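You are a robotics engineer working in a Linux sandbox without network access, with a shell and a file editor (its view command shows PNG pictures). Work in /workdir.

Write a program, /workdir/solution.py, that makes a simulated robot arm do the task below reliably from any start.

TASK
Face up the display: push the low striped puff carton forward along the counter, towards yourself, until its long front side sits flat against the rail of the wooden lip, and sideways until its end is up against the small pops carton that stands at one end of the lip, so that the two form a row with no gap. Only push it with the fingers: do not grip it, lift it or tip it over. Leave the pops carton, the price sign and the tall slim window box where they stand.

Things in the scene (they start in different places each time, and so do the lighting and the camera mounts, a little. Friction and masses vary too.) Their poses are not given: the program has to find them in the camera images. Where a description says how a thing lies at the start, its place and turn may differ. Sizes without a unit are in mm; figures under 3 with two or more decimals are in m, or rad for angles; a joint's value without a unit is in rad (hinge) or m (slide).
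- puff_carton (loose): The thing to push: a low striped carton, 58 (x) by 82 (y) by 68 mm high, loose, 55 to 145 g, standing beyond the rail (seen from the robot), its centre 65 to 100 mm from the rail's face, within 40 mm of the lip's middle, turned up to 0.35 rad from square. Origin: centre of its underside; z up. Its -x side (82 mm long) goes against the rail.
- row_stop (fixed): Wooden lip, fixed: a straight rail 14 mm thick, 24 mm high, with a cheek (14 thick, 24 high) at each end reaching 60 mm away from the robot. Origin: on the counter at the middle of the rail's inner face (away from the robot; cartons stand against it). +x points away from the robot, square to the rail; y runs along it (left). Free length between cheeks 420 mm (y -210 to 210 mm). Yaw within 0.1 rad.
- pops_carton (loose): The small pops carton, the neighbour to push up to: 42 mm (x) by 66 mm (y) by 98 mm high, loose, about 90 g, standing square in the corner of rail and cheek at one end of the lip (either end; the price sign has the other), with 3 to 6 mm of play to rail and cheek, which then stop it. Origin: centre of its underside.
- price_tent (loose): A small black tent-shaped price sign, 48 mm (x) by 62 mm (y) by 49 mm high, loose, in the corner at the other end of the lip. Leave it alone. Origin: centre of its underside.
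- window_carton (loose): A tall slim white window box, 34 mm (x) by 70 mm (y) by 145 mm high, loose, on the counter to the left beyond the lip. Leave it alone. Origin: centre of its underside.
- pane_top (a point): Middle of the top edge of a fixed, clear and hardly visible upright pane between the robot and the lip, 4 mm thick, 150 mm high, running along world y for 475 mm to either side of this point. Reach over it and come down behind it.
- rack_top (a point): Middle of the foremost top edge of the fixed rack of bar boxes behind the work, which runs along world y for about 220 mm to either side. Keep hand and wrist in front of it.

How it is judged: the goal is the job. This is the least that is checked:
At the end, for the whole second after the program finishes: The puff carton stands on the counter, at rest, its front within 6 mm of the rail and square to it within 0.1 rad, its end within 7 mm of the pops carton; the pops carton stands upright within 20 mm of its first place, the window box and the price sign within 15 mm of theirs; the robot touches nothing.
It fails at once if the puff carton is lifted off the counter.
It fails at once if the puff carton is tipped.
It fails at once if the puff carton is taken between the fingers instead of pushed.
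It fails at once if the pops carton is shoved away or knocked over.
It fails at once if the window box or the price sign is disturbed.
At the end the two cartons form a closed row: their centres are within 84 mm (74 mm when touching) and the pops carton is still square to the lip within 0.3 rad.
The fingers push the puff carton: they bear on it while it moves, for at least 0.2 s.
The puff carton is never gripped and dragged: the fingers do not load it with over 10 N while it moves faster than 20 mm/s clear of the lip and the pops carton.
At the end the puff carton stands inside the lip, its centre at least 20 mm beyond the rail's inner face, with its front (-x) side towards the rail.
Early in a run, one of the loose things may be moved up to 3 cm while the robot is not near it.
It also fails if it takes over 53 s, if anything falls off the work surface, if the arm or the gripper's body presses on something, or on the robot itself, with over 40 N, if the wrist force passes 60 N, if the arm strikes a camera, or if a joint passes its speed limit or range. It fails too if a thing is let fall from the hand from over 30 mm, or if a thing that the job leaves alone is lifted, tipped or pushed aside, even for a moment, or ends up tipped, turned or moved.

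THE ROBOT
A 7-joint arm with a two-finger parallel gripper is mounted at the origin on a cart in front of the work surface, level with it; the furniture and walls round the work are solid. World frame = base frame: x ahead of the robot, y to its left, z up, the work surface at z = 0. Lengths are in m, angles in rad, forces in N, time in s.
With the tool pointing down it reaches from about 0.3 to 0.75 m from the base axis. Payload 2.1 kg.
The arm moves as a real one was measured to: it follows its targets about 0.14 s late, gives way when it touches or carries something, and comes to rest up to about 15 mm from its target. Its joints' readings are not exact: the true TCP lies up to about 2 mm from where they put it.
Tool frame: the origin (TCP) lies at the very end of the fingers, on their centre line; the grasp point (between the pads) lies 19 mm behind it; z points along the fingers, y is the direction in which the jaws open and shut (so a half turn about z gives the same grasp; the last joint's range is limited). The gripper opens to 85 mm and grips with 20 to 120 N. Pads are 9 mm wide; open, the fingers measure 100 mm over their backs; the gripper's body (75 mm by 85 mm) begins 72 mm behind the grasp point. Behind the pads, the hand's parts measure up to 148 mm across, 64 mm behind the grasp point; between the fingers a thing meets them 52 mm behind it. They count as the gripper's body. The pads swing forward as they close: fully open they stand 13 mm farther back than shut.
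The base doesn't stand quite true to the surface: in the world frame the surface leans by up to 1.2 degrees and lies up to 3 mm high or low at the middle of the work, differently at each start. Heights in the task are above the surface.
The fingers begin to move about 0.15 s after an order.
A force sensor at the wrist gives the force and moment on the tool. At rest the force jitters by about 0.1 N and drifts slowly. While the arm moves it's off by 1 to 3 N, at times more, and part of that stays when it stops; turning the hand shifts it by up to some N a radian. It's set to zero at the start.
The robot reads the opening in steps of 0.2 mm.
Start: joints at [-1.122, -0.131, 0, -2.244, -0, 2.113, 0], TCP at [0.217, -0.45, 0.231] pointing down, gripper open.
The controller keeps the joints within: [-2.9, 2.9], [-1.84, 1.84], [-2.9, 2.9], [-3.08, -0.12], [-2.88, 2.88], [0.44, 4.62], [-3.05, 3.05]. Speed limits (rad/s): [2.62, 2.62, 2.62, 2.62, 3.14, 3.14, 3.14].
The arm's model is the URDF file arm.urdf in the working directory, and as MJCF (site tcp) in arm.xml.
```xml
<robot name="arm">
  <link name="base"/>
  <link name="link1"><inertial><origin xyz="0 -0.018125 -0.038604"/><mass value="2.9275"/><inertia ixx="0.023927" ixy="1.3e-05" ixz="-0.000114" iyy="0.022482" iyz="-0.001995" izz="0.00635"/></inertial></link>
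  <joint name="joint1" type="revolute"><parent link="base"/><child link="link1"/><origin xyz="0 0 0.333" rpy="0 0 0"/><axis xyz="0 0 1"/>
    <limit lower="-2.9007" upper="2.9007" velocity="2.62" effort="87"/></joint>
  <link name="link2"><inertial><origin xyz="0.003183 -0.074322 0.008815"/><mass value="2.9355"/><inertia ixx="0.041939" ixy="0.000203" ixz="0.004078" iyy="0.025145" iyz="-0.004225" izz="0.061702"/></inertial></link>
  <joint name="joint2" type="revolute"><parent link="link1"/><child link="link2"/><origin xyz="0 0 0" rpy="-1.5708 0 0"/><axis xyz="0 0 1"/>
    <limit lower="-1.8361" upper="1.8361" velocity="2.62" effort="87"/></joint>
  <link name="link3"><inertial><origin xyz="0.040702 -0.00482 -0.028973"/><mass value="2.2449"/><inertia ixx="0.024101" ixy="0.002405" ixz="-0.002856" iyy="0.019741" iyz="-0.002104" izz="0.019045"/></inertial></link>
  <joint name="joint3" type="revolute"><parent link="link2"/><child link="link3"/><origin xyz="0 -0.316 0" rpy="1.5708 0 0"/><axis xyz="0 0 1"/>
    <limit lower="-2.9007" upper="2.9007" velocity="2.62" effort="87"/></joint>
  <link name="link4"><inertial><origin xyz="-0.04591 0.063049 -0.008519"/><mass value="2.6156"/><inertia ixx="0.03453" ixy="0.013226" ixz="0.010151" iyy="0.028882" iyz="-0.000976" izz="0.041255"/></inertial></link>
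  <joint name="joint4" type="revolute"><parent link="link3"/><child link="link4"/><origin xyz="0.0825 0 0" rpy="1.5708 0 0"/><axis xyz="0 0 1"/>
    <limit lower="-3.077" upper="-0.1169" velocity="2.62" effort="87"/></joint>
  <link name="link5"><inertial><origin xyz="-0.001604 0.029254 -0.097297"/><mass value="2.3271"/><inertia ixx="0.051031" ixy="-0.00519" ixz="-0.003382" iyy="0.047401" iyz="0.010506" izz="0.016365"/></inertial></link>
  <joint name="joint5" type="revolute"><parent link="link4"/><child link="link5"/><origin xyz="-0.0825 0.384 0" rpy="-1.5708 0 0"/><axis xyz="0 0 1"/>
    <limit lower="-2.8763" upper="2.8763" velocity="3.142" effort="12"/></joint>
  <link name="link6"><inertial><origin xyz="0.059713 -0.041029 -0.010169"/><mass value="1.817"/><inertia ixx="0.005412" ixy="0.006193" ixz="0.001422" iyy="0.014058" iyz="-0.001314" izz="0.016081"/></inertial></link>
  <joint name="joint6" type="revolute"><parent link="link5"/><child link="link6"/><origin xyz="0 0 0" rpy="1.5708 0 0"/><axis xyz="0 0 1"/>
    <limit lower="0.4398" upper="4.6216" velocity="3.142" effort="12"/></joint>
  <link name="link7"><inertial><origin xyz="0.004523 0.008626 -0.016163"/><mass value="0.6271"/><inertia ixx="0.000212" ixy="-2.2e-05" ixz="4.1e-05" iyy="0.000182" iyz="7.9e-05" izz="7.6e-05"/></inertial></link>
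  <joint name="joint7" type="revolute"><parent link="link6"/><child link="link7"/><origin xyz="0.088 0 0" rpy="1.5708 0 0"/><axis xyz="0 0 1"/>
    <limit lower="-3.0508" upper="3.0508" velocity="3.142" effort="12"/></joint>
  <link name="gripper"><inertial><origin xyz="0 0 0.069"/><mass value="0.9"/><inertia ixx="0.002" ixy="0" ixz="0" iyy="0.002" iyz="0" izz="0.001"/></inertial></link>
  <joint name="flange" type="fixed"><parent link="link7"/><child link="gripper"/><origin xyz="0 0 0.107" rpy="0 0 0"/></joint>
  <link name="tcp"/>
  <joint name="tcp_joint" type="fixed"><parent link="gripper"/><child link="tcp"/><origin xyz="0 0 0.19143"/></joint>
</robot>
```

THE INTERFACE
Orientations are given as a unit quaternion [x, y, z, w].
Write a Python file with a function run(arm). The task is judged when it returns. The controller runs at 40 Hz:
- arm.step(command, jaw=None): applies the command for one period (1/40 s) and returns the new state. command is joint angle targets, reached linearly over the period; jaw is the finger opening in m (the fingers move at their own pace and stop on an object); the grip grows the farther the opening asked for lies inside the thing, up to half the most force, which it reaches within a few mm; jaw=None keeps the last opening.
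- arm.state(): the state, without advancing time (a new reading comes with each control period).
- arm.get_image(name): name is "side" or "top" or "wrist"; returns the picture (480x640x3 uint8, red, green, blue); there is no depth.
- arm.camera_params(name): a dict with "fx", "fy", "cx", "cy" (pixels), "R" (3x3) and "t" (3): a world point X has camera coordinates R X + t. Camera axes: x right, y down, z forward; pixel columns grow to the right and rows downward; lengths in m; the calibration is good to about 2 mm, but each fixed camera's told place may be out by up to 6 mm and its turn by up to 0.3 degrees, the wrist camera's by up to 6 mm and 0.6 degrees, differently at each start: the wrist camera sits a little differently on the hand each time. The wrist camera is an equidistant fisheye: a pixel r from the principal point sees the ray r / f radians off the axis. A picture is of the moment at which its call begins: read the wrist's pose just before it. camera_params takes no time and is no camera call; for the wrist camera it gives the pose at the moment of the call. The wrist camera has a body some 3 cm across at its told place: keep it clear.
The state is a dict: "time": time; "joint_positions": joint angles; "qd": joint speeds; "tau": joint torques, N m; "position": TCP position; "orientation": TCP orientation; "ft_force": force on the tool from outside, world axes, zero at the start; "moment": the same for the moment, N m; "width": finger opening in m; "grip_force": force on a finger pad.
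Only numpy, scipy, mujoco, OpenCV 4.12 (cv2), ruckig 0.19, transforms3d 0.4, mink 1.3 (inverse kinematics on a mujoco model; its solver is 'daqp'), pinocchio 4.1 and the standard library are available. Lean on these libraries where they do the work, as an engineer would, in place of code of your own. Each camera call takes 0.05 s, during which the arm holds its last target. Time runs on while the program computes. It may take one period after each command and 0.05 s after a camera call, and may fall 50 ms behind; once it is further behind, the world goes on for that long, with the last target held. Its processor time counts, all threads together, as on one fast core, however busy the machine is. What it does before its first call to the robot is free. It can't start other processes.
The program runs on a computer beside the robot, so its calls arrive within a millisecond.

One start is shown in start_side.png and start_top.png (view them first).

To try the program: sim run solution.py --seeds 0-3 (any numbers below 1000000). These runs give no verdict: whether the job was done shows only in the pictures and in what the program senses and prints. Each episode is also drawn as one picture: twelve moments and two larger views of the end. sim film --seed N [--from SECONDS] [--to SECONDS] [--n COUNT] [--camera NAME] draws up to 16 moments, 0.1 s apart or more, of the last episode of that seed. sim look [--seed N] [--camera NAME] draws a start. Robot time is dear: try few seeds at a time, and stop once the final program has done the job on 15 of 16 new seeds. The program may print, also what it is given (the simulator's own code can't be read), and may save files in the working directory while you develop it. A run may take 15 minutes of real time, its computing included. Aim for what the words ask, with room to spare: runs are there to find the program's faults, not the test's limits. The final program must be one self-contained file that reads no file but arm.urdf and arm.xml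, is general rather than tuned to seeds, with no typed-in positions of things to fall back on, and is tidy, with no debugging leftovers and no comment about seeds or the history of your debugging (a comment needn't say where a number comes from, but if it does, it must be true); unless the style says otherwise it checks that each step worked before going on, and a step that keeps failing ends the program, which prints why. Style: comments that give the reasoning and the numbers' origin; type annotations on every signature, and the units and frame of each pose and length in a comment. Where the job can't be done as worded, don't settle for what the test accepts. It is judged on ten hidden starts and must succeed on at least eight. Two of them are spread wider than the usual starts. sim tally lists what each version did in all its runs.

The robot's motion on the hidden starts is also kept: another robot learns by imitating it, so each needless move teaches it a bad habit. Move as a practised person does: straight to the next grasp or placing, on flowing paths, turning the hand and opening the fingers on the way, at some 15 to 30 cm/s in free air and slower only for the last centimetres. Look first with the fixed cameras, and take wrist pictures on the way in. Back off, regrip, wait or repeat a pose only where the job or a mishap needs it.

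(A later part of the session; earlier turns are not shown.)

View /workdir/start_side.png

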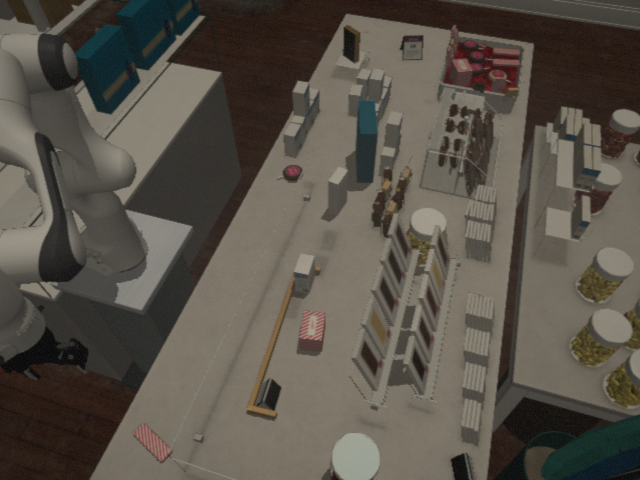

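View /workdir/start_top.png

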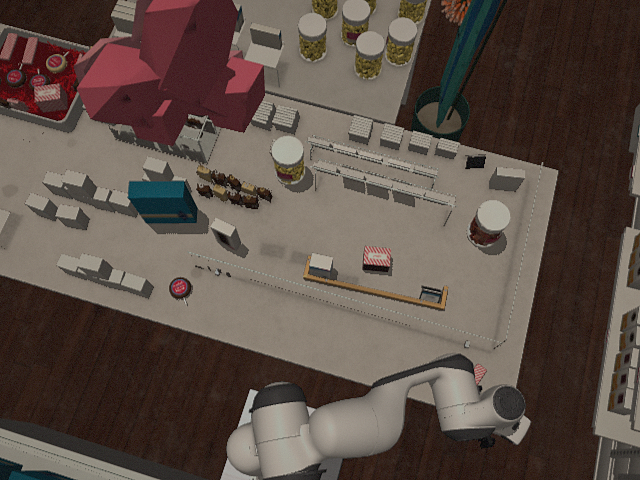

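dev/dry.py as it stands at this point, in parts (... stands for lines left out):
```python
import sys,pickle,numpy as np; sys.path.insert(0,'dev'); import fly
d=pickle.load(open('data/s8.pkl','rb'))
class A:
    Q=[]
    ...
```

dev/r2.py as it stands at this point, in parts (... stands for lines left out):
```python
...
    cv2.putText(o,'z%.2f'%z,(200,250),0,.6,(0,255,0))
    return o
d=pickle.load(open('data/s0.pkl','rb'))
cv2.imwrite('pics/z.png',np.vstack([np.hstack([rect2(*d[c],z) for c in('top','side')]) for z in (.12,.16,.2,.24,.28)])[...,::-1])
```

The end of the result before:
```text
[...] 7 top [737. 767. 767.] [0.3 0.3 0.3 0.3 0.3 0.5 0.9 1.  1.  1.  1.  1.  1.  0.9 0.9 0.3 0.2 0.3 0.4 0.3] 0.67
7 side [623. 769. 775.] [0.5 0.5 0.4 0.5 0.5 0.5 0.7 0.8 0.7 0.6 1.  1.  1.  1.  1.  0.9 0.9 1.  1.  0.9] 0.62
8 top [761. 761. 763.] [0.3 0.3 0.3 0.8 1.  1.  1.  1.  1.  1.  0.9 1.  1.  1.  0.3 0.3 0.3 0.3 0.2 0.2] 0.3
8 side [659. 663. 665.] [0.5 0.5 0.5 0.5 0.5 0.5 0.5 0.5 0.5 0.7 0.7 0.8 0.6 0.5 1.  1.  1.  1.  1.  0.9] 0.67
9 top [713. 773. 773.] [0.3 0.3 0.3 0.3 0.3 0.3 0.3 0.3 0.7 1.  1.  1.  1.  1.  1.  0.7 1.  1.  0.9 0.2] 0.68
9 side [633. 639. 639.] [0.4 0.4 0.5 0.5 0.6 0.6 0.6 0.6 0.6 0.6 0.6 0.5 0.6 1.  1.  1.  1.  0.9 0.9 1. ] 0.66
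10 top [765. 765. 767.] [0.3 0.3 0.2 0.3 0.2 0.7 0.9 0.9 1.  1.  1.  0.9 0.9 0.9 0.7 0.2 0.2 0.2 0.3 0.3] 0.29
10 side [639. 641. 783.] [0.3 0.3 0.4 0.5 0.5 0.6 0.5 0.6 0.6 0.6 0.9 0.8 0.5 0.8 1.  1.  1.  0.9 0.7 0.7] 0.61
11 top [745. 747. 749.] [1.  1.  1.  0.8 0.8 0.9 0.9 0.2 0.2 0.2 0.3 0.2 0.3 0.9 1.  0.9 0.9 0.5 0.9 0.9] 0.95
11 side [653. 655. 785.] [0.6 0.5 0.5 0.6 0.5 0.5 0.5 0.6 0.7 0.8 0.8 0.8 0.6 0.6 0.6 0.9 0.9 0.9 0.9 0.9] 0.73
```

```bash
cd /workdir; cat > solution.py <<'E'
"""Face up the display: push the puff carton to the rail, then along it to the pops carton.

1. The fixed cameras find the lip, both cartons and the front of the rack.
2. The hand reaches over the pane. Wrist pictures on the way refine the scene and catch
   anything that was moved meanwhile.
3. Two spread fingers draw the carton to the rail; two contacts square it as it goes.
4. The fingers close, slip round the corner and push the carton along the rail.
Each push is ended by the gap seen in a wrist picture and is checked in another.

Units are m, rad, s and N. Frames:
  world  the robot's base frame.
  lip    origin on the counter at the middle of the rail's inner face, x away from the
         robot, y along the rail to the left, z up.
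  tool   origin at the TCP, z along the fingers, y along the jaws; the camera is at -x.
A "hand pose" is [x, y, z, yaw, lean, roll]: the TCP in the world, the turn about the
vertical, the tilt that brings the wrist towards the robot, and the tilt that lets the
fingertips lead to the left.
"""
from __future__ import annotations

from dataclasses import dataclass, field
from typing import Any

import cv2
import mink
import mujoco
import numpy as np
import ruckig
from scipy.spatial.transform import Rotation

Array = np.ndarray
cv2.setNumThreads(1)  # the time of all threads counts, so more of them gain nothing

# Sizes from the task (x, y, height; m, in each thing's own frame).
PUFF = np.array([0.058, 0.082, 0.068])
POPS = np.array([0.042, 0.066, 0.098])
SIGN = np.array([0.048, 0.062, 0.049])
WOOD_THICK, WOOD_HIGH, CHEEK_LONG, LIP_HALF = 0.014, 0.024, 0.060, 0.210
PLAY = 0.0045  # middle of the 3 to 6 mm between a corner's occupant and the wood
PANE_HIGH = 0.150
PAD_WIDE = 0.009

# Sizes measured in the pictures (m).
LABEL = np.array([0.020, 0.050])  # white label in the middle of the puff carton's top
RACK_HIGH = 0.277  # the rack's foremost edge above the counter
# The hand's half-thickness along tool x against the distance behind the TCP: narrow tip,
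# wider shank, knuckles.
FINGER_BACK = np.array([0.002, 0.024, 0.026, 0.060, 0.064])
FINGER_HALF = np.array([0.0055, 0.0055, 0.011, 0.011, 0.020])
FINGER_THICK = 0.0075  # along tool y: (100 - 85) / 2 mm, from the task
# Points (tool frame) that come nearest to the rack: the gripper's body, the two edges of
# the handle on the last link, the top of the wrist.
WRIST_HULL = np.array([[0.038, 0.0, -0.091], [0.082, 0.043, -0.196],
                       [0.082, 0.043, -0.232], [0.050, 0.0, -0.360]])

# How the job is done.
HOVER_HIGH = PANE_HIGH + 0.030  # the TCP stays above this until it is beyond the rail
CLEAR_HIGH = PUFF[2] + 0.030  # the fingertips pass over the puff carton at this height
TIP_HIGH = 0.016  # low, so as not to tip the carton, but with the knuckles above its top
CLEARANCE = 0.010  # finger to carton when not pushing; about three times the usual error
RACK_MARGIN = 0.012  # the rack is found to about 5 mm
SPREAD = 0.040  # both fingers well within the 82 mm side; too narrow to admit the carton
SHUT = 0.002  # one blunt finger, without the pads squeezing each other
LEAN_MIN, LEAN_MAX = -0.10, 0.70  # a little away from the carton, unless the rack forbids
ROLL = 0.20  # makes the very tip, not the shank, lead the sideways push
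LAST_BIT = 0.008  # the end of a push, made slowly from a fresh picture
PRESS = 0.0015  # travel beyond a gap as seen, to cover the error in seeing it
GAP_OK, TURN_OK = 0.002, 0.04  # a push is done; well inside the task's 6 mm and 0.1 rad
ROW_GAP_OK, ROW_TURN_OK = 0.004, 0.06  # the finished row needs no further touch
FORCE_STOP = 7.0  # above the sensor's 3 N error in motion plus the carton's friction
FREE_SPEED, NEAR_SPEED, PUSH_SPEED, TOUCH_SPEED = 0.30, 0.18, 0.08, 0.03  # m/s
TRIES = 3
TIME_LIMIT = 40.0  # no new try begins after this; one takes under 10 s of the 53 s allowed


class JobFailed(Exception):
    """A step cannot be done; the message says why."""


def turn_z(angle: float) -> Array:
    """Rotation matrix about z."""
    c, s = np.cos(angle), np.sin(angle)
    return np.array([[c, -s, 0.0], [s, c, 0.0], [0.0, 0.0, 1.0]])


def tool_axes(pose: Array) -> Array:
    """Rotation from tool to world for a hand pose."""
    return Rotation.from_euler("ZYX", [pose[3], -pose[4], pose[5] + np.pi]).as_matrix()


# ------------------------------------------------------------------------------ the scene

@dataclass
class Scene:
    """Where things stand. `vector` holds, in this order:
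    lip   x, y (world), yaw; the counter's height (world) there and its slopes along
          lip x and y
    puff  x, y, yaw (lip frame)
    pops  x, y, yaw (lip frame)
    """
    vector: Array
    side: int = 0  # +1 if the pops carton is at the left end, -1 if at the right
    rack_x: float = np.inf  # world x of the rack's foremost edge

    @property
    def yaw(self) -> float:
        return float(self.vector[2])

    @property
    def puff(self) -> Array:
        return self.vector[6:9]

    @property
    def pops(self) -> Array:
        return self.vector[9:12]

    def frame(self) -> tuple[Array, Array]:
        """Rotation and origin of the lip frame in the world (slopes are small angles)."""
        x, y, yaw, z, slope_x, slope_y = self.vector[:6]
        tilt = np.array([[1.0, 0.0, -slope_x], [0.0, 1.0, -slope_y], [slope_x, slope_y, 1.0]])
        return turn_z(yaw) @ tilt, np.array([x, y, z])

    def to_world(self, points: Array) -> Array:
        axes, origin = self.frame()
        return points @ axes.T + origin

    def to_lip(self, points: Array) -> Array:
        axes, origin = self.frame()
        return (points - origin) @ axes

    def bodies(self) -> list[tuple[Array, Array]]:
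        """Rotation and origin, in the world, of the lip, the puff and the pops carton."""
        axes, origin = self.frame()
        return [(axes, origin)] + [(axes @ turn_z(yaw), origin + axes @ [x, y, 0.0])
                                   for x, y, yaw in (self.puff, self.pops)]

    def puff_reach(self) -> Array:
        """Half the puff carton's extent along lip x and y."""
        return np.abs(turn_z(self.puff[2])[:2, :2]) @ PUFF[:2] / 2

    def rail_gap(self) -> float:
        """Travel along lip -x that brings the carton's front flat against the rail."""
        return float(self.puff[0] - PUFF[0] / 2)

    def row_gap(self) -> float:
        """Travel along the rail that brings the carton's end against the pops carton."""
        return float(self.side * (self.pops[1] - self.puff[1]) - (PUFF[1] + POPS[1]) / 2)

    def at_rail(self, gap: float, turn: float) -> bool:
        return self.rail_gap() < gap and abs(self.puff[2]) < turn


def corner_place(size: Array, side: int) -> Array:
    """Centre (x, y; lip frame) of a thing of this size in one corner of the lip."""
    return np.array([size[0] / 2 + PLAY, side * (LIP_HALF - size[1] / 2 - PLAY)])


def standing_box(centre: Array, size: Array) -> Array:
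    """Lowest and highest corner of a box that stands on z = 0 around centre (x, y)."""
    return np.array([[*(centre - size[:2] / 2), 0.0], [*(centre + size[:2] / 2), size[2]]])


LIP, PUFF_BODY, POPS_BODY = range(3)
# (body, box in the body's frame): rail, two cheeks and two cartons.
BOXES = [
    (LIP, np.array([[-WOOD_THICK, -LIP_HALF - WOOD_THICK, 0], [0, LIP_HALF + WOOD_THICK, WOOD_HIGH]])),
    (LIP, np.array([[0, LIP_HALF, 0], [CHEEK_LONG, LIP_HALF + WOOD_THICK, WOOD_HIGH]])),
    (LIP, np.array([[0, -LIP_HALF - WOOD_THICK, 0], [CHEEK_LONG, -LIP_HALF, WOOD_HIGH]])),
    (PUFF_BODY, standing_box(np.zeros(2), PUFF)),
    (POPS_BODY, standing_box(np.zeros(2), POPS)),
]


# ------------------------------------------------------------------------------- pictures

@dataclass
class View:
    """A picture and the camera that took it."""
    image: Array
    params: dict[str, Any]
    fisheye: bool
    centre: Array = field(init=False)  # the camera's place, world

    def __post_init__(self) -> None:
        self.centre = -self.params["R"].T @ self.params["t"]

    def project(self, points: Array) -> Array:
        """Pixels (column, row) of world points."""
        p = self.params
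        local = (points - self.centre) @ p["R"].T
        if self.fisheye:
            radius = np.hypot(local[..., 0], local[..., 1]) + 1e-12
            scale = np.arctan2(radius, local[..., 2]) / radius
        else:
            scale = 1.0 / local[..., 2]
        return local[..., :2] * scale[..., None] * [p["fx"], p["fy"]] + [p["cx"], p["cy"]]

    def shows(self, pixels: Array, border: float) -> Array:
        high, wide = self.image.shape[:2]
        return np.all((pixels > border) & (pixels < [wide - 1 - border, high - 1 - border]), axis=-1)

    def sample(self, pixels: Array) -> Array:
        """Colours at a 2-D array of pixels; black outside the picture."""
        return cv2.remap(self.image, pixels.astype(np.float32), None, cv2.INTER_LINEAR).astype(np.float32)

    def plan(self, scene: Scene, xs: Array, ys: Array, height: float) -> Array:
        """The plane at this height, as if seen from straight above: rows are xs and
        columns ys (lip frame)."""
        grid = np.stack(np.broadcast_arrays(xs[:, None], ys[None, :], height), axis=-1)
        return self.sample(self.project(scene.to_world(grid)))


def redness(colours: Array) -> Array:
    """0 to 1: red stripes score, but not the orange wood, whose green exceeds its blue."""
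    r, g, b = np.moveaxis(colours, -1, 0)
    return np.clip(4.0 * (r - g - np.abs(g - b)) / (r + 60.0) - 0.2, 0.0, 1.0)


def woodness(colours: Array) -> Array:
    """How much more orange than grey; a ratio, so that shadows change it little."""
    r, g, b = np.moveaxis(colours, -1, 0)
    return (np.minimum(r, 1.3 * g) - b) / (r + 30.0)


def best_match(score_map: Array, templates: list[Array]) -> tuple[float, int, int, int]:
    """Correlation, template number, and row and column of the template's centre."""
    found = []
    for number, template in enumerate(templates):
        _, score, _, (column, row) = cv2.minMaxLoc(cv2.matchTemplate(score_map, template, cv2.TM_CCOEFF))
        found.append((score, number, row + template.shape[0] // 2, column + template.shape[1] // 2))
    return max(found)


def template_grid(half_x: float, half_y: float, cell: float, yaw: float) -> tuple[Array, Array]:
    """x and y, in the frame of a thing turned by yaw, of the cells of its template."""
    x, y = np.meshgrid(*(cell * np.arange(-round(half / cell), round(half / cell) + 1)
                         for half in (half_x, half_y)), indexing="ij")
    return x * np.cos(yaw) + y * np.sin(yaw), y * np.cos(yaw) - x * np.sin(yaw)


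def inside(x: Array, y: Array, size: Array, cell: float) -> Array:
    """1 within a centred rectangle and 0 outside it, blended over one cell."""
    depth = np.minimum(size[0] / 2 - np.abs(x), size[1] / 2 - np.abs(y))
    return np.clip(depth / cell + 0.5, 0.0, 1.0).astype(np.float32)


LIP_CELL, PUFF_CELL = 0.003, 0.002  # about one pixel of the top camera
LIP_YAWS = np.arange(-0.18, 0.181, 0.015)  # the task's 0.1 rad, and room for wider starts
PUFF_YAWS = np.arange(-0.72, 0.721, 0.08)  # likewise for the task's 0.35 rad


def lip_template(yaw: float) -> Array:
    """The wood from above; scores 1 where all of it has a woodness 1 above the rest."""
    x, y = template_grid(0.11, 0.25, LIP_CELL, yaw)
    wood = sum(inside(x - box[:, 0].mean(), y - box[:, 1].mean(), box[1] - box[0], LIP_CELL)
               for body, box in BOXES if body == LIP)
    return wood / wood.sum()


def puff_template(yaw: float) -> Array:
    """A red ring round the white label. The label tells the top from the striped ends."""
    x, y = template_grid(0.054, 0.058, PUFF_CELL, yaw)
    top, label = inside(x, y, PUFF, PUFF_CELL), inside(x, y, LABEL, PUFF_CELL)
    ring, round_it = top - label, inside(x, y, PUFF + 0.016, PUFF_CELL) - top
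    return ring / ring.sum() - 0.5 * label / label.sum() - 0.5 * round_it / round_it.sum()


LIP_TEMPLATES = [lip_template(yaw) for yaw in LIP_YAWS]
PUFF_TEMPLATES = [puff_template(yaw) for yaw in PUFF_YAWS]


def find_lip(view: View) -> Scene:
    """Search the whole of the arm's reach for the lip."""
    xs, ys = np.arange(0.25, 0.90, LIP_CELL), np.arange(-0.60, 0.60, LIP_CELL)
    wood = woodness(view.plan(Scene(np.zeros(12)), xs, ys, 0.75 * WOOD_HIGH))
    score, number, row, column = best_match(np.clip(wood - np.median(wood), 0.0, 0.3), LIP_TEMPLATES)
    if score < 0.10:
        raise JobFailed("the wooden lip is not to be seen")
    return Scene(np.r_[xs[row], ys[column], LIP_YAWS[number], np.zeros(9)])


def find_puff(view: View, scene: Scene, near: Array, within: Array) -> bool:
    """Place the puff carton by its top, within these distances of near (x, y; lip frame)."""
    xs, ys = (np.arange(mid - half, mid + half, PUFF_CELL) for mid, half in zip(near, within + 0.06))
    score, number, row, column = best_match(redness(view.plan(scene, xs, ys, PUFF[2])), PUFF_TEMPLATES)
    if score < 0.10:
        return False
    scene.puff[:] = xs[row], ys[column], PUFF_YAWS[number]
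    return True


def find_pops_side(views: list[View], scene: Scene) -> int:
    """The pops carton's white top is at one end of the lip, the black sign at the other."""
    def darkest(side: int) -> float:
        x, y = corner_place(SIGN, side)
        span = np.linspace(-0.02, 0.02, 21)
        return sum(np.percentile(view.plan(scene, x + span, y + span, SIGN[2] / 2).mean(axis=2), 15)
                   for view in views)
    left, right = darkest(1), darkest(-1)
    if max(left, right) < 1.3 * min(left, right):
        raise JobFailed("the pops carton cannot be told from the price sign")
    return 1 if left > right else -1


def find_rack(top: View, side: View, scene: Scene) -> float:
    """World x of the first line along y beyond the lip, at the rack's height, that both
    cameras show. Shadows and cartons are shorter, or lie elsewhere in the two views."""
    cell = 0.002
    xs, ys = scene.vector[0] + np.arange(0.08, 0.45, cell), np.arange(-0.5, 0.5, cell)
    lines = []
    for view in (top, side):
        shade = np.log(view.plan(Scene(np.zeros(12)), xs, ys, RACK_HIGH) + 10.0)
        edge = cv2.blur(np.abs(shade[3:] - shade[:-3]).max(axis=2), (9, 1)) > 0.08
        share = cv2.blur(edge.astype(np.float32), (round(0.42 / cell), 1), borderType=cv2.BORDER_CONSTANT)
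        lines.append(xs[:-3][share.max(axis=1) > 0.88] + 1.5 * cell)
    for from_top in lines[0]:
        # The side camera sees the rear of the boxes' top best, the top camera its front;
        # with their calibration errors they differ by up to 45 mm.
        from_side = lines[1][(lines[1] > from_top - 0.005) & (lines[1] < from_top + 0.045)]
        if from_side.size:
            return float(from_top + from_side[0]) / 2
    raise JobFailed("the front of the rack is not to be seen")


def find_pops(view: View, scene: Scene) -> None:
    """Search for the outline of the pops carton's top, in case it has been moved."""
    cell, span = 0.0015, 0.035
    xs, ys = (mid + np.arange(-half, half, cell) for mid, half in zip(scene.pops, POPS[:2] / 2 + span + 0.004))
    colours = view.plan(scene, xs, ys, POPS[2])
    rows, columns = np.round(POPS[:2] / cell).astype(int)
    across_x, across_y = (np.abs(cv2.blur(cv2.Sobel(np.log(colours + 20.0), -1, *order), size)).max(axis=2)
                          for order, size in (((0, 1), (columns - 4, 1)), ((1, 0), (1, rows - 4))))
    # The geometric mean asks for all four edges at once, which no shadow or rail offers.
    sides = [np.roll(edge, shift, axis) for edge, axis, size in ((across_x, 0, rows), (across_y, 1, columns))
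             for shift in (size // 2, size // 2 - size)]
    score = np.prod([cv2.dilate(np.minimum(edge, 1.0), np.ones((2, 2))) for edge in sides], axis=0) ** 0.25
    distance = np.hypot(xs[:, None] - scene.pops[0], ys[None, :] - scene.pops[1])
    score[distance > span] = 0.0
    # Staying put is far likelier than having moved.
    score[distance > 0.006] *= 0.5
    row, column = np.unravel_index(np.argmax(score), score.shape)
    if score[row, column] > 0.15:
        scene.pops[:2] = xs[row], ys[column]


@dataclass
class Edges:
    """The boxes' edges in short pieces; vectors are in the frame of the piece's body."""
    box: Array
    body: Array
    middle: Array
    half: Array  # from the middle to one end
    faces: Array  # outward normals of the two faces that meet in the edge


def cut_edges() -> Edges:
    """Pieces of about 25 mm: two periods of the stripes, which so average out."""
    pieces = []
    for number, (body, box) in enumerate(BOXES):
        for along in range(3):
            a, b = (axis for axis in range(3) if axis != along)
            count = max(1, round((box[1, along] - box[0, along]) / 0.025))
            ends = np.linspace(box[0, along] + 0.002, box[1, along] - 0.002, count + 1)
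            for i, j in np.ndindex(2, 2):
                if body == POPS_BODY and b == 2 and j == 0:
                    continue  # its grey foot is not to be told from its shadow
                faces = np.eye(3)[[a, b]] * [[2 * i - 1], [2 * j - 1]]
                for start, stop in zip(ends, ends[1:]):
                    middle = np.zeros(3)
                    middle[[along, a, b]] = (start + stop) / 2, box[i, a], box[j, b]
                    pieces.append((number, body, middle, np.eye(3)[along] * (stop - start) / 2, faces))
    return Edges(*map(np.array, zip(*pieces)))


EDGES = cut_edges()


def hand_boxes(opening: float) -> list[Array]:
    """Boxes (tool frame) round the parts of the hand that hide the scene from its camera."""
    inner = opening / 2
    halves = [np.array([[-0.011, inner, -0.064], [0.011, inner + 0.013, 0.0]]),
              np.array([[-0.020, inner - 0.002, -0.090], [0.020, inner + 0.038, -0.060]])]
    return (halves + [np.sort(box * [1, -1, 1], axis=0) for box in halves]
            + [np.array([[-0.020, -0.070, -0.160], [0.020, 0.070, -0.088]]),
               np.array([[-0.038, -0.043, -0.160], [0.038, 0.043, -0.100]])])


def blocks(box: Array, frame: tuple[Array, Array], eye: Array, points: Array) -> Array:
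    """Whether the box, grown by 2 mm, lies between the eye and each point (world)."""
    axes, origin = frame
    start, rays = (eye - origin) @ axes, (points - eye) @ axes + 1e-12
    first, second = (box[0] - 0.002 - start) / rays, (box[1] + 0.002 - start) / rays
    enter, leave = np.minimum(first, second).max(axis=-1), np.maximum(first, second).min(axis=-1)
    return (enter < leave) & (enter < 1.0) & (leave > 0.0)


def in_world(scene: Scene, body: Array, vectors: Array, are_points: bool) -> Array:
    """Points or directions, each given in the frame of its body, in the world."""
    axes, origins = map(np.array, zip(*scene.bodies()))
    return np.einsum("nij,nj->ni", axes[body], vectors) + (origins[body] if are_points else 0.0)


def visible_edges(view: View, scene: Scene, state: dict[str, Any]) -> Array:
    """Numbers of the edge pieces that the wrist picture shows whole."""
    middle, half = in_world(scene, EDGES.body, EDGES.middle, True), in_world(scene, EDGES.body, EDGES.half, False)
    facing = sum(np.sum(in_world(scene, EDGES.body, EDGES.faces[:, k], False) * (view.centre - middle), axis=1) > 0
                 for k in range(2))
    # Two faces of the wood look alike, so only its outline is of use.
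    seen = np.where(EDGES.body == LIP, facing == 1, facing >= 1)
    points = np.stack([middle - half, middle, middle + half])
    seen &= view.shows(view.project(points), 8).all(axis=0)
    frames = scene.bodies()
    tool = Rotation.from_quat(state["orientation"]).as_matrix(), state["position"]
    screens = [(box, frames[body]) for body, box in BOXES]
    screens += [(standing_box(corner_place(SIGN, -scene.side), SIGN), frames[LIP])]
    screens += [(box, tool) for box in hand_boxes(state["width"])]
    for number, (box, frame) in enumerate(screens):
        seen &= ~blocks(box, frame, view.centre, points).any(axis=0) | (EDGES.box == number)
    return np.flatnonzero(seen)


def measure_edges(view: View, scene: Scene, pieces: Array, search: int) -> tuple[Array, Array, Array]:
    """For each piece: the pixel where the picture has its edge, at most `search` pixels
    from where the scene has it, the edge's outward normal in the picture, and a weight."""
    body = EDGES.body[pieces]
    middle, half = in_world(scene, body, EDGES.middle[pieces], True), in_world(scene, body, EDGES.half[pieces], False)
    outward = in_world(scene, body, EDGES.faces[pieces].sum(axis=1), False)
    line = view.project(middle[:, None] + np.linspace(-1, 1, 13)[:, None] * half[:, None])
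    centre, chord = line[:, 6], line[:, -1] - line[:, 0]
    length = np.linalg.norm(chord, axis=1)
    normal = chord[:, ::-1] * [1, -1] / length[:, None]
    normal *= np.sign(np.sum(normal * (view.project(middle + 0.001 * outward) - centre), axis=1))[:, None]

    steps = np.arange(-search - 2, search + 3)
    pixels = line[:, :, None] + steps[:, None] * normal[:, None, None]
    profile = view.sample(pixels.reshape(len(pieces), -1, 2)).reshape(len(pieces), 13, -1, 3).mean(axis=1)
    wood, shade = woodness(profile), np.sqrt(profile / 255.0)
    strength = np.where((body == LIP)[:, None], np.maximum(wood[:, :-2] - wood[:, 2:], 0.0),
                        np.linalg.norm(shade[:, 2:] - shade[:, :-2], axis=2))
    nearness = np.exp(-0.5 * (steps[2:-2] / search) ** 2)
    peak = 1 + np.argmax(strength[:, 1:-1] * nearness, axis=1)
    before, top, after = (strength[np.arange(len(pieces)), peak + k] for k in (-1, 0, 1))
    offset = steps[1:-1][peak] + 0.5 * (after - before) / np.maximum(2 * top - before - after, 1e-6)
    good = (top >= np.maximum(before, after)) & (length > 6) & view.shows(pixels[:, 6], 0).all(axis=1)
    return centre + np.where(good, offset, 0.0)[:, None] * normal, normal, good * np.clip(top / 0.03 - 0.5, 0.0, 1.0)


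# How far each entry of Scene.vector may be off before a wrist picture is fitted.
SCENE_SPREAD = np.array([0.005, 0.005, 0.02, 0.003, 0.004, 0.004, 0.01, 0.01, 0.2, 0.002, 0.002, 0.02])


def fit_scene(view: View, scene: Scene, pieces: Array, searches: tuple[int, ...]) -> Array:
    """Move the scene until these edge pieces lie on the picture's edges, searching ever
    more narrowly. Returns how many pieces of each body then agree with the picture."""
    if not pieces.size:
        return np.zeros(3, int)
    prior, body = scene.vector.copy(), EDGES.body[pieces]

    def pixels_of(vector: Array) -> Array:
        return view.project(in_world(Scene(vector), body, EDGES.middle[pieces], True))

    # The steps are a few mm, so one Jacobian serves them all.
    start = pixels_of(prior)
    jacobian = np.stack([(pixels_of(prior + 1e-5 * unit) - start) / 1e-5 for unit in np.eye(12)], axis=-1)
    for search in searches:
        target, normal, weight = measure_edges(view, scene, pieces, search)
        slope = np.einsum("ni,nij->nj", normal, jacobian)
        miss = np.sum(normal * (target - pixels_of(scene.vector)), axis=1)
        change = np.zeros(12)
        for scale in search * np.array([0.6, 0.4, 0.25, 0.2]):
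            # Cauchy weights, so that pieces which caught a shadow or print drop out.
            weighted = slope.T * (weight / (1.0 + ((miss - slope @ change) / scale) ** 2))
            change = np.linalg.solve(weighted @ slope + np.diag(SCENE_SPREAD ** -2.0),
                                     weighted @ miss + (prior - scene.vector) / SCENE_SPREAD ** 2)
        scene.vector += change
    return np.bincount(body[(np.abs(miss - slope @ change) < 1.5) & (weight > 0.3)], minlength=3)


def find_camera_shift(view: View, state: dict[str, Any]) -> Array | None:
    """Error (tool frame) of the wrist camera's told place, from where it sees the tips of
    the black pads. What is then seen near the fingers is right relative to them."""
    axes = Rotation.from_quat(state["orientation"]).as_matrix()
    # At SPREAD the linkage holds the tips some 2 mm behind the TCP.
    tips = state["position"] + np.array([[-PAD_WIDE / 2, sign * state["width"] / 2, -0.002] for sign in (1, -1)]) @ axes.T
    expected, seen, reach = view.project(tips), [], 24  # 6 mm and 0.6 degrees are 16 pixels
    for sign, (column, row) in zip((1, -1), np.round(expected).astype(int)):
        window = view.image[row - reach:row + 2 * reach, column - reach:column + reach].max(axis=2)
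        background = np.percentile(window[:reach // 3], 75)
        # The finger is the dark patch that comes up from below; the pad is its inner edge.
        _, patches = cv2.connectedComponents((window < 0.3 * background).astype(np.uint8))
        finger = np.isin(patches, patches[-1][patches[-1] > 0])
        rows = np.flatnonzero(finger.any(axis=1))
        if not rows.size or not 3 < rows[0] < 2 * reach - 3:
            return None
        inner = np.flatnonzero(finger[rows[0]:rows[0] + 4].any(axis=0))[-1 if sign > 0 else 0]
        seen.append([column - reach + inner + 0.5 * sign, row - reach + rows[0] - 0.5])
    jacobian = np.stack([(view.project(tips - 1e-5 * axis) - expected).ravel() / 1e-5 for axis in axes.T], axis=1)
    miss = (seen - expected).ravel()
    # The pixels are good to about 1; the place is off by about 3.5 mm along each axis.
    shift = np.linalg.solve(jacobian.T @ jacobian + np.eye(3) / 0.0035 ** 2, jacobian.T @ miss)
    return shift if np.abs(miss - jacobian @ shift).max() < 2.5 else None


# --------------------------------------------------------------------------------- motion

PERIOD = 0.025
# The arm behaves as springs and dampers on the joints and on the flange, with dry friction
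# in the joints. These values were fitted to its torques in a test flight (SI units).
JOINT_SPRING, JOINT_DAMPER = np.diag([40.0, 30, 50, 25, 35, 25, 10]), np.diag([4.5, 6, 5, 5, 3, 2, 1])
FLANGE_SPRING, FLANGE_DAMPER = np.diag([400.0] * 3 + [15.0] * 3), np.diag([37.0] * 3 + [2.0] * 3)
JOINT_FRICTION = np.array([1.05, 1.35, 0.9, 0.9, 0.85, 0.38, 0.36])
COMMAND_DELAY = 0.02
ACCELERATION, JERK = 0.8, 6.0  # of the TCP


@dataclass
class Stroke:
    """A straight move by `change` (of the hand pose) that begins at time `start`."""
    start: float
    change: Array
    progress: ruckig.Trajectory  # from 0 to 1

    @property
    def end(self) -> float:
        return self.start + self.progress.duration

    def left_at(self, time: float) -> Array:
        if time >= self.end:
            return np.zeros(6)
        return self.change * (1.0 - self.progress.at_time(max(time - self.start, 0.0))[0][0])


class Mover:
    """Moves the hand along a sum of overlapping strokes. A stroke begun before the last has
    ended rounds the corner between them, and a correction is just one more stroke."""

    def __init__(self, arm: Any, model: mujoco.MjModel) -> None:
        self.arm, self.model = arm, model
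        self.state = arm.state()
        self.kinematics = mink.Configuration(model, self.state["joint_positions"])
        self.reach = mink.FrameTask("tcp", "site", position_cost=1.0, orientation_cost=0.5)
        # The spare freedom keeps joint 3, and so the elbow, as at the start.
        self.elbow = mink.PostureTask(model, cost=[0, 0, 0.02, 0, 0, 0, 0])
        self.elbow.set_target(self.state["joint_positions"])
        yaw, pitch, roll = (Rotation.from_quat(self.state["orientation"]) * Rotation.from_euler("x", np.pi)).as_euler("ZYX")
        self.goal = np.r_[self.state["position"], yaw, -pitch, roll]  # hand pose after all strokes
        self.strokes: list[Stroke] = []
        self.jaw: float | None = None
        self.offset = np.zeros(7)  # learnt correction of the joint targets
        self.friction = np.zeros(7)
        self.force = np.zeros(3)  # smoothed, world

    def go(self, pose: Array, speed: float) -> None:
        """Add a stroke from the present goal to this hand pose."""
        change = pose - self.goal
        length = max(np.linalg.norm(change[:3]), 0.2 * np.linalg.norm(change[3:]))  # the hand is 0.2 m long
        if length < 1e-4:
            return
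        request, progress = ruckig.InputParameter(1), ruckig.Trajectory(1)
        request.target_position = [1.0]
        request.max_velocity, request.max_acceleration = [speed / length], [ACCELERATION / length]
        request.max_jerk = [JERK / length]
        ruckig.Ruckig(1).calculate(request, progress)
        self.strokes.append(Stroke(self.horizon(), change, progress))
        self.goal = pose.copy()

    def horizon(self) -> float:
        """The time up to which the path has been commanded."""
        return self.arm.state()["time"] + COMMAND_DELAY + PERIOD

    def time_left(self) -> float:
        return max((stroke.end for stroke in self.strokes), default=0.0) - self.horizon()

    def joints_at(self, time: float) -> Array:
        """Joint angles that put the hand on its path at this time."""
        pose = self.goal - sum(stroke.left_at(time) for stroke in self.strokes)
        self.reach.set_target(mink.SE3.from_rotation_and_translation(mink.SO3.from_matrix(tool_axes(pose)), pose[:3]))
        for _ in range(2):
            self.kinematics.integrate_inplace(mink.solve_ik(self.kinematics, [self.reach, self.elbow], 1.0, "daqp", 1e-6), 1.0)
        return self.kinematics.q

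    def step(self, ahead: float = 0.0) -> None:
        """One control period. The target is put beyond the path by just as much as makes the
        arm's springs overcome damping, inertia and friction; feedback removes the rest."""
        self.state = self.arm.state()
        now = self.state["time"]
        error = self.joints_at(now) - self.state["joint_positions"]
        time = now + PERIOD + COMMAND_DELAY + ahead
        before, joints, after = (self.joints_at(time + k * PERIOD) for k in (-1, 0, 1))
        speed, acceleration = (after - before) / (2 * PERIOD), (after - 2 * joints + before) / PERIOD ** 2

        data, jacobian, inertial = self.kinematics.data, np.zeros((6, 7)), np.zeros(7)
        mujoco.mj_forward(self.model, data)
        mujoco.mj_jacBody(self.model, data, jacobian[:3], jacobian[3:], self.model.body("gripper").id)
        mujoco.mj_mulM(self.model, data, inertial, acceleration)
        self.friction += 0.5 * (JOINT_FRICTION * np.tanh(speed / 0.008) - self.friction)
        torque = inertial + (JOINT_DAMPER + jacobian.T @ FLANGE_DAMPER @ jacobian) @ speed + self.friction
        lead = np.linalg.solve(JOINT_SPRING + jacobian.T @ FLANGE_SPRING @ jacobian, torque)
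        self.offset = np.clip(self.offset + 3.0 * PERIOD * error, -0.04, 0.04)

        self.state = self.arm.step(joints + lead + self.offset + np.clip(0.8 * error, -0.02, 0.02), self.jaw)
        self.force += 0.4 * (self.state["ft_force"] - self.force)

    def follow(self, until_left: float = 0.0, watch: Array | None = None) -> bool:
        """Follow the path until this many seconds of it are left. If the hand meets
        FORCE_STOP against the direction `watch` (world), stop it and return False."""
        zero = self.force.copy()
        while self.time_left() > until_left:
            self.step()
            if watch is not None and (zero - self.force) @ watch > FORCE_STOP:
                self.goal -= sum(stroke.left_at(self.state["time"]) for stroke in self.strokes)
                self.goal[:3] = self.state["position"]
                self.strokes = []
                return False
        return True


# -------------------------------------------------------------------------------- the job

class Job:
    """The steps of the job, on one estimate of the scene that every picture updates."""

    def __init__(self, arm: Any, model: mujoco.MjModel) -> None:
        self.arm = arm
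        self.mover = Mover(arm, model)
        self.scene = Scene(np.zeros(12))
        self.camera_shift = np.zeros(3)  # tool frame
        self.seen_from = np.zeros(3)  # the TCP (lip frame) at the last good wrist picture

    def survey(self) -> None:
        """Find everything, to about 1 cm, with the fixed cameras."""
        top, side = (View(self.arm.get_image(name), self.arm.camera_params(name), False) for name in ("top", "side"))
        self.scene = scene = find_lip(top)
        if not find_puff(top, scene, np.array([0.09, 0.0]), np.array([0.08, 0.18])):
            raise JobFailed("the puff carton is not to be seen beyond the rail")
        scene.side = find_pops_side([top, side], scene)
        scene.pops[:2] = corner_place(POPS, scene.side)
        scene.rack_x = find_rack(top, side, scene)

    def wrist_view(self) -> tuple[View, dict[str, Any]]:
        """A wrist picture, taken on the move, and the arm's state at that moment."""
        self.mover.step(ahead=PERIOD)  # the target then stands for two periods: aim for their middle
        state, params = self.arm.state(), self.arm.camera_params("wrist")
        view = View(self.arm.get_image("wrist"), params, True)
        view.centre += Rotation.from_quat(state["orientation"]).apply(self.camera_shift)
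        return view, state

    def calibrate(self) -> bool:
        """Correct the wrist camera's place, if the fingertips show clearly."""
        shift = find_camera_shift(*self.wrist_view())
        if shift is not None:
            self.camera_shift += shift
        return shift is not None

    def look(self, from_afar: bool = False) -> bool:
        """Update the scene from a wrist picture; False if that does not show the puff carton."""
        view, state = self.wrist_view()
        scene = Scene(self.scene.vector.copy(), self.scene.side, self.scene.rack_x)
        tcp = scene.to_lip(state["position"])
        if from_afar:
            pieces = visible_edges(view, scene, state)
            fit_scene(view, scene, pieces[EDGES.body[pieces] == LIP], (24, 8))
            find_pops(view, scene)
            self.mover.step()  # keeps the arm going during the long computation
        # The carton is where it was last seen, or has been pushed along with the hand.
        carried = tcp[:2] - self.seen_from[:2] if max(tcp[2], self.seen_from[2]) < PUFF[2] else np.zeros(2)
        if not find_puff(view, scene, scene.puff[:2] + carried / 2, np.abs(carried) / 2 + 0.05):
            return False
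        agreeing = fit_scene(view, scene, visible_edges(view, scene, state), (9, 5, 3))
        if agreeing[PUFF_BODY] < 5:
            return False
        self.scene, self.seen_from = scene, scene.to_lip(state["position"])
        return True

    def look_surely(self, from_afar: bool = False) -> None:
        if not any(self.look(from_afar) for _ in range(TRIES)):
            raise JobFailed("the wrist camera does not find the puff carton")

    def pose(self, x: float, y: float, roll: float = 0.0, from_face: bool = False) -> Array:
        """Hand pose at pushing height with the TCP at (x, y) in the lip frame or, if from_face,
        with the fingers' near side at x. It leans as little as keeps the wrist off the rack."""
        scene, back = self.scene, np.linspace(FINGER_BACK[0], FINGER_BACK[-1], 63)
        half = np.interp(back, FINGER_BACK, FINGER_HALF)
        for lean in np.arange(LEAN_MIN, LEAN_MAX, 0.02):
            height = TIP_HIGH + 0.04 * max(lean, 0.0)  # leaning lowers the knuckles over the carton
            beside_carton = height + back * np.cos(lean) - half * np.sin(lean) < PUFF[2]
            standoff = (half * np.cos(lean) + back * np.sin(lean))[beside_carton].max() if from_face else 0.0
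            pose = np.r_[scene.to_world(np.array([x + standoff, y, height])), scene.yaw, lean, roll]
            if pose[0] + (WRIST_HULL @ tool_axes(pose)[0]).max() < scene.rack_x - RACK_MARGIN:
                return pose
        raise JobFailed("there is no room for the hand between the puff carton and the rack")

    def behind_carton(self) -> Array:
        """Hand pose with the spread fingers just off the middle of the carton's back."""
        x, y, yaw = self.scene.puff
        return self.pose(x + self.scene.puff_reach()[0] + CLEARANCE, y + PUFF[0] / 2 * np.sin(yaw), from_face=True)

    def beside_carton(self) -> Array:
        """Hand pose with the shut fingers just off the carton's free end. Pushing it 14 mm
        behind the middle turns the carton's other end towards the rail, which guides it."""
        scene = self.scene
        y = scene.puff[1] - scene.side * (scene.puff_reach()[1] + FINGER_THICK + CLEARANCE)
        return self.pose(scene.puff[0] + 0.014, y, scene.side * ROLL)

    def raised(self, pose: Array, height: float) -> Array:
        """The hand pose at this height above the counter."""
        return np.r_[pose[:2], self.scene.vector[3] + height, pose[3:]]

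    def reach_in(self) -> None:
        """One straight reach over the pane, wherever between robot and lip that stands."""
        mover = self.mover
        mover.jaw = SPREAD
        mover.go(self.raised(self.behind_carton(), HOVER_HIGH), FREE_SPEED)
        # After 0.9 s the jaws are still and the fingers show against the bare counter.
        mover.follow(mover.time_left() - 0.9)
        for _ in range(TRIES):
            if self.calibrate():
                break
            mover.follow(mover.time_left() - 0.15)
        else:
            print("The fingertips did not show clearly; the wrist camera is used as told.")
        mover.follow(0.55)  # the last 6 cm, beyond the rail

    def come_down(self, behind: bool) -> None:
        """Lower the fingers behind or beside the carton, aiming anew on the way."""
        mover, aim = self.mover, self.behind_carton if behind else self.beside_carton
        mover.jaw = SPREAD if behind else SHUT
        for _ in range(TRIES):
            mover.go(self.raised(aim(), CLEAR_HIGH), NEAR_SPEED)
            mover.follow(0.55)
            self.look(from_afar=True)
            mover.follow(0.35)
            self.look_surely(from_afar=True)
            mover.go(self.raised(aim(), CLEAR_HIGH), NEAR_SPEED)
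            mover.follow(0.25)  # a large correction ends before the tips are below the top
            mover.go(aim(), NEAR_SPEED)
            if mover.follow(0.20, watch=np.array([0.0, 0.0, -1.0])):
                return
            mover.go(self.raised(mover.goal, CLEAR_HIGH), NEAR_SPEED)
            mover.follow()
        raise JobFailed("the fingers keep striking something on the way down")

    def close_gap(self, at_rail: bool, direction: Array) -> None:
        """End a push in this direction (world) by the gap the camera shows, and check it."""
        mover = self.mover
        free = mover.follow(0.30, watch=direction)
        for attempt in range(TRIES + 1):
            self.look_surely()
            gap = self.scene.rail_gap() if at_rail else self.scene.row_gap()
            closed = self.scene.at_rail(GAP_OK, TURN_OK) if at_rail else gap < GAP_OK
            if (closed and (attempt or not free)) or attempt == TRIES:
                return
            if not free:
                raise JobFailed(f"the puff carton is stuck with {1000 * gap:.0f} mm to go")
            pose = mover.goal.copy()
            pose[:3] += direction * ((self.scene.to_world(self.seen_from) - pose[:3]) @ direction + gap + PRESS)
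            mover.go(pose, TOUCH_SPEED if gap < 0.03 else PUSH_SPEED)
            free = mover.follow(0.0, watch=direction)

    def push_to_rail(self) -> None:
        y = self.scene.to_lip(self.mover.goal[:3])[1]
        self.mover.go(self.pose(PUFF[0] + LAST_BIT, y, from_face=True), PUSH_SPEED)
        self.close_gap(True, -self.scene.frame()[0][:, 0])

    def round_corner(self) -> None:
        """Slip from the carton's back to its free end without rising, shutting the jaws."""
        mover, scene = self.mover, self.scene
        back, beside = scene.puff[0] + scene.puff_reach()[0] + CLEARANCE, self.beside_carton()
        mover.go(self.pose(back, scene.to_lip(mover.goal[:3])[1], from_face=True), NEAR_SPEED)
        mover.jaw = SHUT
        mover.follow(0.25)
        mover.go(self.pose(back, scene.to_lip(beside[:3])[1], beside[5], from_face=True), NEAR_SPEED)
        mover.follow(0.28)
        mover.go(beside, NEAR_SPEED)
        mover.follow(0.22)

    def push_along_rail(self) -> None:
        """The fingertips drift towards the rail as they go, so their friction keeps the
        carton's near end against it."""
        scene = self.scene
        y = scene.pops[1] - scene.side * (POPS[1] / 2 + PUFF[1] + FINGER_THICK + LAST_BIT)
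        self.mover.go(self.pose(PUFF[0] / 2 + 0.008, y, scene.side * ROLL), PUSH_SPEED)
        self.close_gap(False, scene.side * scene.frame()[0][:, 1])

    def withdraw(self, away: Array) -> None:
        """Part from the carton in this direction (world), so as not to brush it, and rise."""
        mover = self.mover
        mover.go(mover.goal + np.r_[CLEARANCE * away, 0, 0, 0], NEAR_SPEED)
        mover.follow(0.22)
        mover.go(self.raised(mover.goal, CLEAR_HIGH + 0.02), NEAR_SPEED)
        mover.follow(0.1)

    def face_up(self) -> None:
        self.survey()
        self.reach_in()
        for _ in range(TRIES):
            behind = not self.scene.at_rail(ROW_GAP_OK, ROW_TURN_OK)
            self.come_down(behind)
            away = self.scene.frame()[0][:, 0]
            if behind:
                self.push_to_rail()
            if self.scene.at_rail(ROW_GAP_OK, ROW_TURN_OK) and self.scene.row_gap() > GAP_OK:
                if behind:
                    self.round_corner()
                self.push_along_rail()
                away = -self.scene.side * self.scene.frame()[0][:, 1]
            self.withdraw(away)
            self.look_surely()
            scene = self.scene
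            result = (f"{1000 * scene.rail_gap():.1f} mm from the rail, turned {scene.puff[2]:.3f} rad, "
                      f"{1000 * scene.row_gap():.1f} mm from the pops carton")
            if scene.at_rail(ROW_GAP_OK, ROW_TURN_OK) and scene.row_gap() < ROW_GAP_OK:
                print(f"Done: the puff carton is {result}.")
                return
            print(f"Not yet a row: the puff carton is {result}.")
            if self.mover.state["time"] > TIME_LIMIT:
                break
        raise JobFailed("repeated pushes have not closed the row")


def run(arm: Any) -> None:
    job = Job(arm, mujoco.MjModel.from_xml_path("arm.xml"))
    try:
        job.face_up()
    except JobFailed as reason:
        print(f"Stopped: {reason}.")
        job.mover.follow()
        position = job.scene.to_lip(job.mover.goal[:3])
        if position[2] < PUFF[2]:
            offset = np.r_[position[:2] - job.scene.puff[:2], 0.0]
            job.withdraw(job.scene.frame()[0] @ offset / np.linalg.norm(offset))
    job.mover.follow(-0.2)  # come to rest
E
cat > dev/viz.py <<'E'
import sys; sys.path.insert(0,'.')
import solution as S, numpy as np, cv2, pickle, time
np.set_printoptions(precision=1,suppress=True,linewidth=200)
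def draw(view,scene,state,f=2):
    im=cv2.resize(view.image,None,fx=f,fy=f,interpolation=cv2.INTER_CUBIC)
    pc=S.visible_edges(view,scene,state); E=S.EDGES
    m=S.in_world(scene,E.body[pc],E.middle[pc],True);h=S.in_world(scene,E.body[pc],E.half[pc],False)
    tg,n,w=S.measure_edges(view,scene,pc,3); c=view.project(m)
    P=lambda p:tuple(((p+.5)*f*8-4).astype(int))
    for a,b,t,ww,cc in zip(view.project(m-h*.6),view.project(m+h*.6),tg,w,c):
        cv2.line(im,P(a),P(b),(0,255,0) if ww>.3 and np.linalg.norm(t-cc)<1.5 else (0,0,255),1,cv2.LINE_AA,3)
    return im
E
cat > dev/t1.py <<'E'
from viz import *
class A:
    def __init__(s,d): s.d=d
    def state(s): return s.d['state']
    def get_image(s,c): return s.d[c][1]
    def camera_params(s,c): return s.d[c][0]
    def step(s,*a): return s.d['state']
m=S.mujoco.MjModel.from_xml_path('arm.xml')
for k in range(12):
    a=A(pickle.load(open(f'data/s{k}.pkl','rb'))); j=S.Job(a,m); t=time.process_time(); j.survey(); sc=j.scene
    print(k,sc.vector*1e3,sc.side,round(sc.rack_x,3),round(time.process_time()-t,3),j.behind_carton()*1e3)
a=A(pickle.load(open(f'data/s8.pkl','rb'))); j=S.Job(a,m); j.survey(); j.mover.step=lambda **k:0
log,sh=pickle.load(open('data/fly.pkl','rb')); ims=[]
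for i in (0,2,3):
    a.d=sh[i]; print(S.find_camera_shift(*j.wrist_view())) if 0 else print((lambda x:x if x is None else x*1e3)(S.find_camera_shift(*j.wrist_view())))
a.d=sh[0]; j.calibrate(); j.seen_from[2]=1
for i in range(4):
    a.d=sh[i]; t=time.process_time(); ok=j.look(True); print(ok,j.scene.vector*1e3,round(time.process_time()-t,3)); ims.append(draw(j.wrist_view()[0],j.scene,a.state())[200:760,100:1280])
cv2.imwrite('pics/z.png',np.vstack(ims[1:])[...,::-1])
E
OPENBLAS_NUM_THREADS=1 python dev/t1.py
```

View /workdir/pics/z.png

```text
0 [ 565.   -15.  -105.     0.     0.     0.    94.    32.   160.    25.5 -172.5    0. ] -1 0.769 0.381 [ 729.3    4.5   26.4 -105.   260.     0. ]
1 [529.    9.   90.    0.    0.    0.   74.   -8.  -80.   25.5 172.5   0. ] 1 0.775 0.208 [ 654.     9.9   16.    90.  -100.     0. ]
2 [ 586.   -78.   -90.     0.     0.     0.    86.    16.  -320.    25.5 -172.5    0. ] -1 0.773 0.087 [746.7 -85.6  28.8 -90.  320.    0. ]
3 [ 556.   -84.    15.     0.     0.     0.    66.    -6.  -240.    25.5 -172.5    0. ] -1 0.766 0.083 [685.  -95.   19.2  15.   80.    0. ]
4 [ 532.   102.   -90.     0.     0.     0.    84.   -12.  -240.    25.5  172.5    0. ] 1 0.77 0.069 [672.1  70.4  16.  -90.  -20.    0. ]
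5 [ 532.    15.   -45.     0.     0.     0.    64.   -12.  -320.    25.5 -172.5    0. ] -1 0.764 0.081 [654.8 -11.7  16.  -45.  -60.    0. ]
6 [ 526.    27.   -30.     0.     0.     0.   100.    12.   -80.    25.5 -172.5    0. ] -1 0.779 0.087 [678.9  32.1  16.  -30.  -20.    0. ]
7 [523.  147.  -60.    0.    0.    0.   76.   30.  240.   25.5 172.5   0. ] 1 0.771 0.085 [657.8 175.9  16.  -60.  -80.    0. ]
8 [ 601.   -51.    60.     0.     0.     0.    96.   -10.   -80.    25.5 -172.5    0. ] -1 0.772 0.093 [769.4 -53.2  36.   60.  500.    0. ]
9 [ 592.   -27.    60.     0.     0.     0.    92.    34.   240.    25.5 -172.5    0. ] -1 0.777 0.094 [755.7  23.8  31.2  60.  380.    0. ]
10 [ 580.  -129.   -75.     0.     0.     0.    84.   -28.   240.    25.5  172.5    0. ] 1 0.775 0.089 [ 731.5 -161.6   25.6  -75.   240.     0. ]
11 [ 595.   -78.   -90.     0.     0.     0.    68.    32.  -240.    25.5  172.5    0. ] 1 0.767 0.084 [736.4 -65.6  28.  -90.  300.    0. ]
[-0.8 -2.4  3.6]
[-0.9 -2.1  2.3]
None
True [ 615.5  -47.1   41.6   -3.5    2.5    2.    96.3   -5.5  -89.1   25.3 -174.3    1.8] 0.102
True [ 610.1  -45.7   44.1   -5.9    6.7    3.3   95.7   -9.7 -108.8   25.9 -176.3    0. ] 0.076
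True [ 611.3  -48.7   39.4  -11.3    9.6    1.7   97.4  -13.2  -75.4   27.9 -182.5    5. ] 0.073
True [ 607.1  -45.3   44.9   -8.9   12.7    1.9   97.5  -10.   -75.2   27.2 -178.7    3.6] 0.065
```

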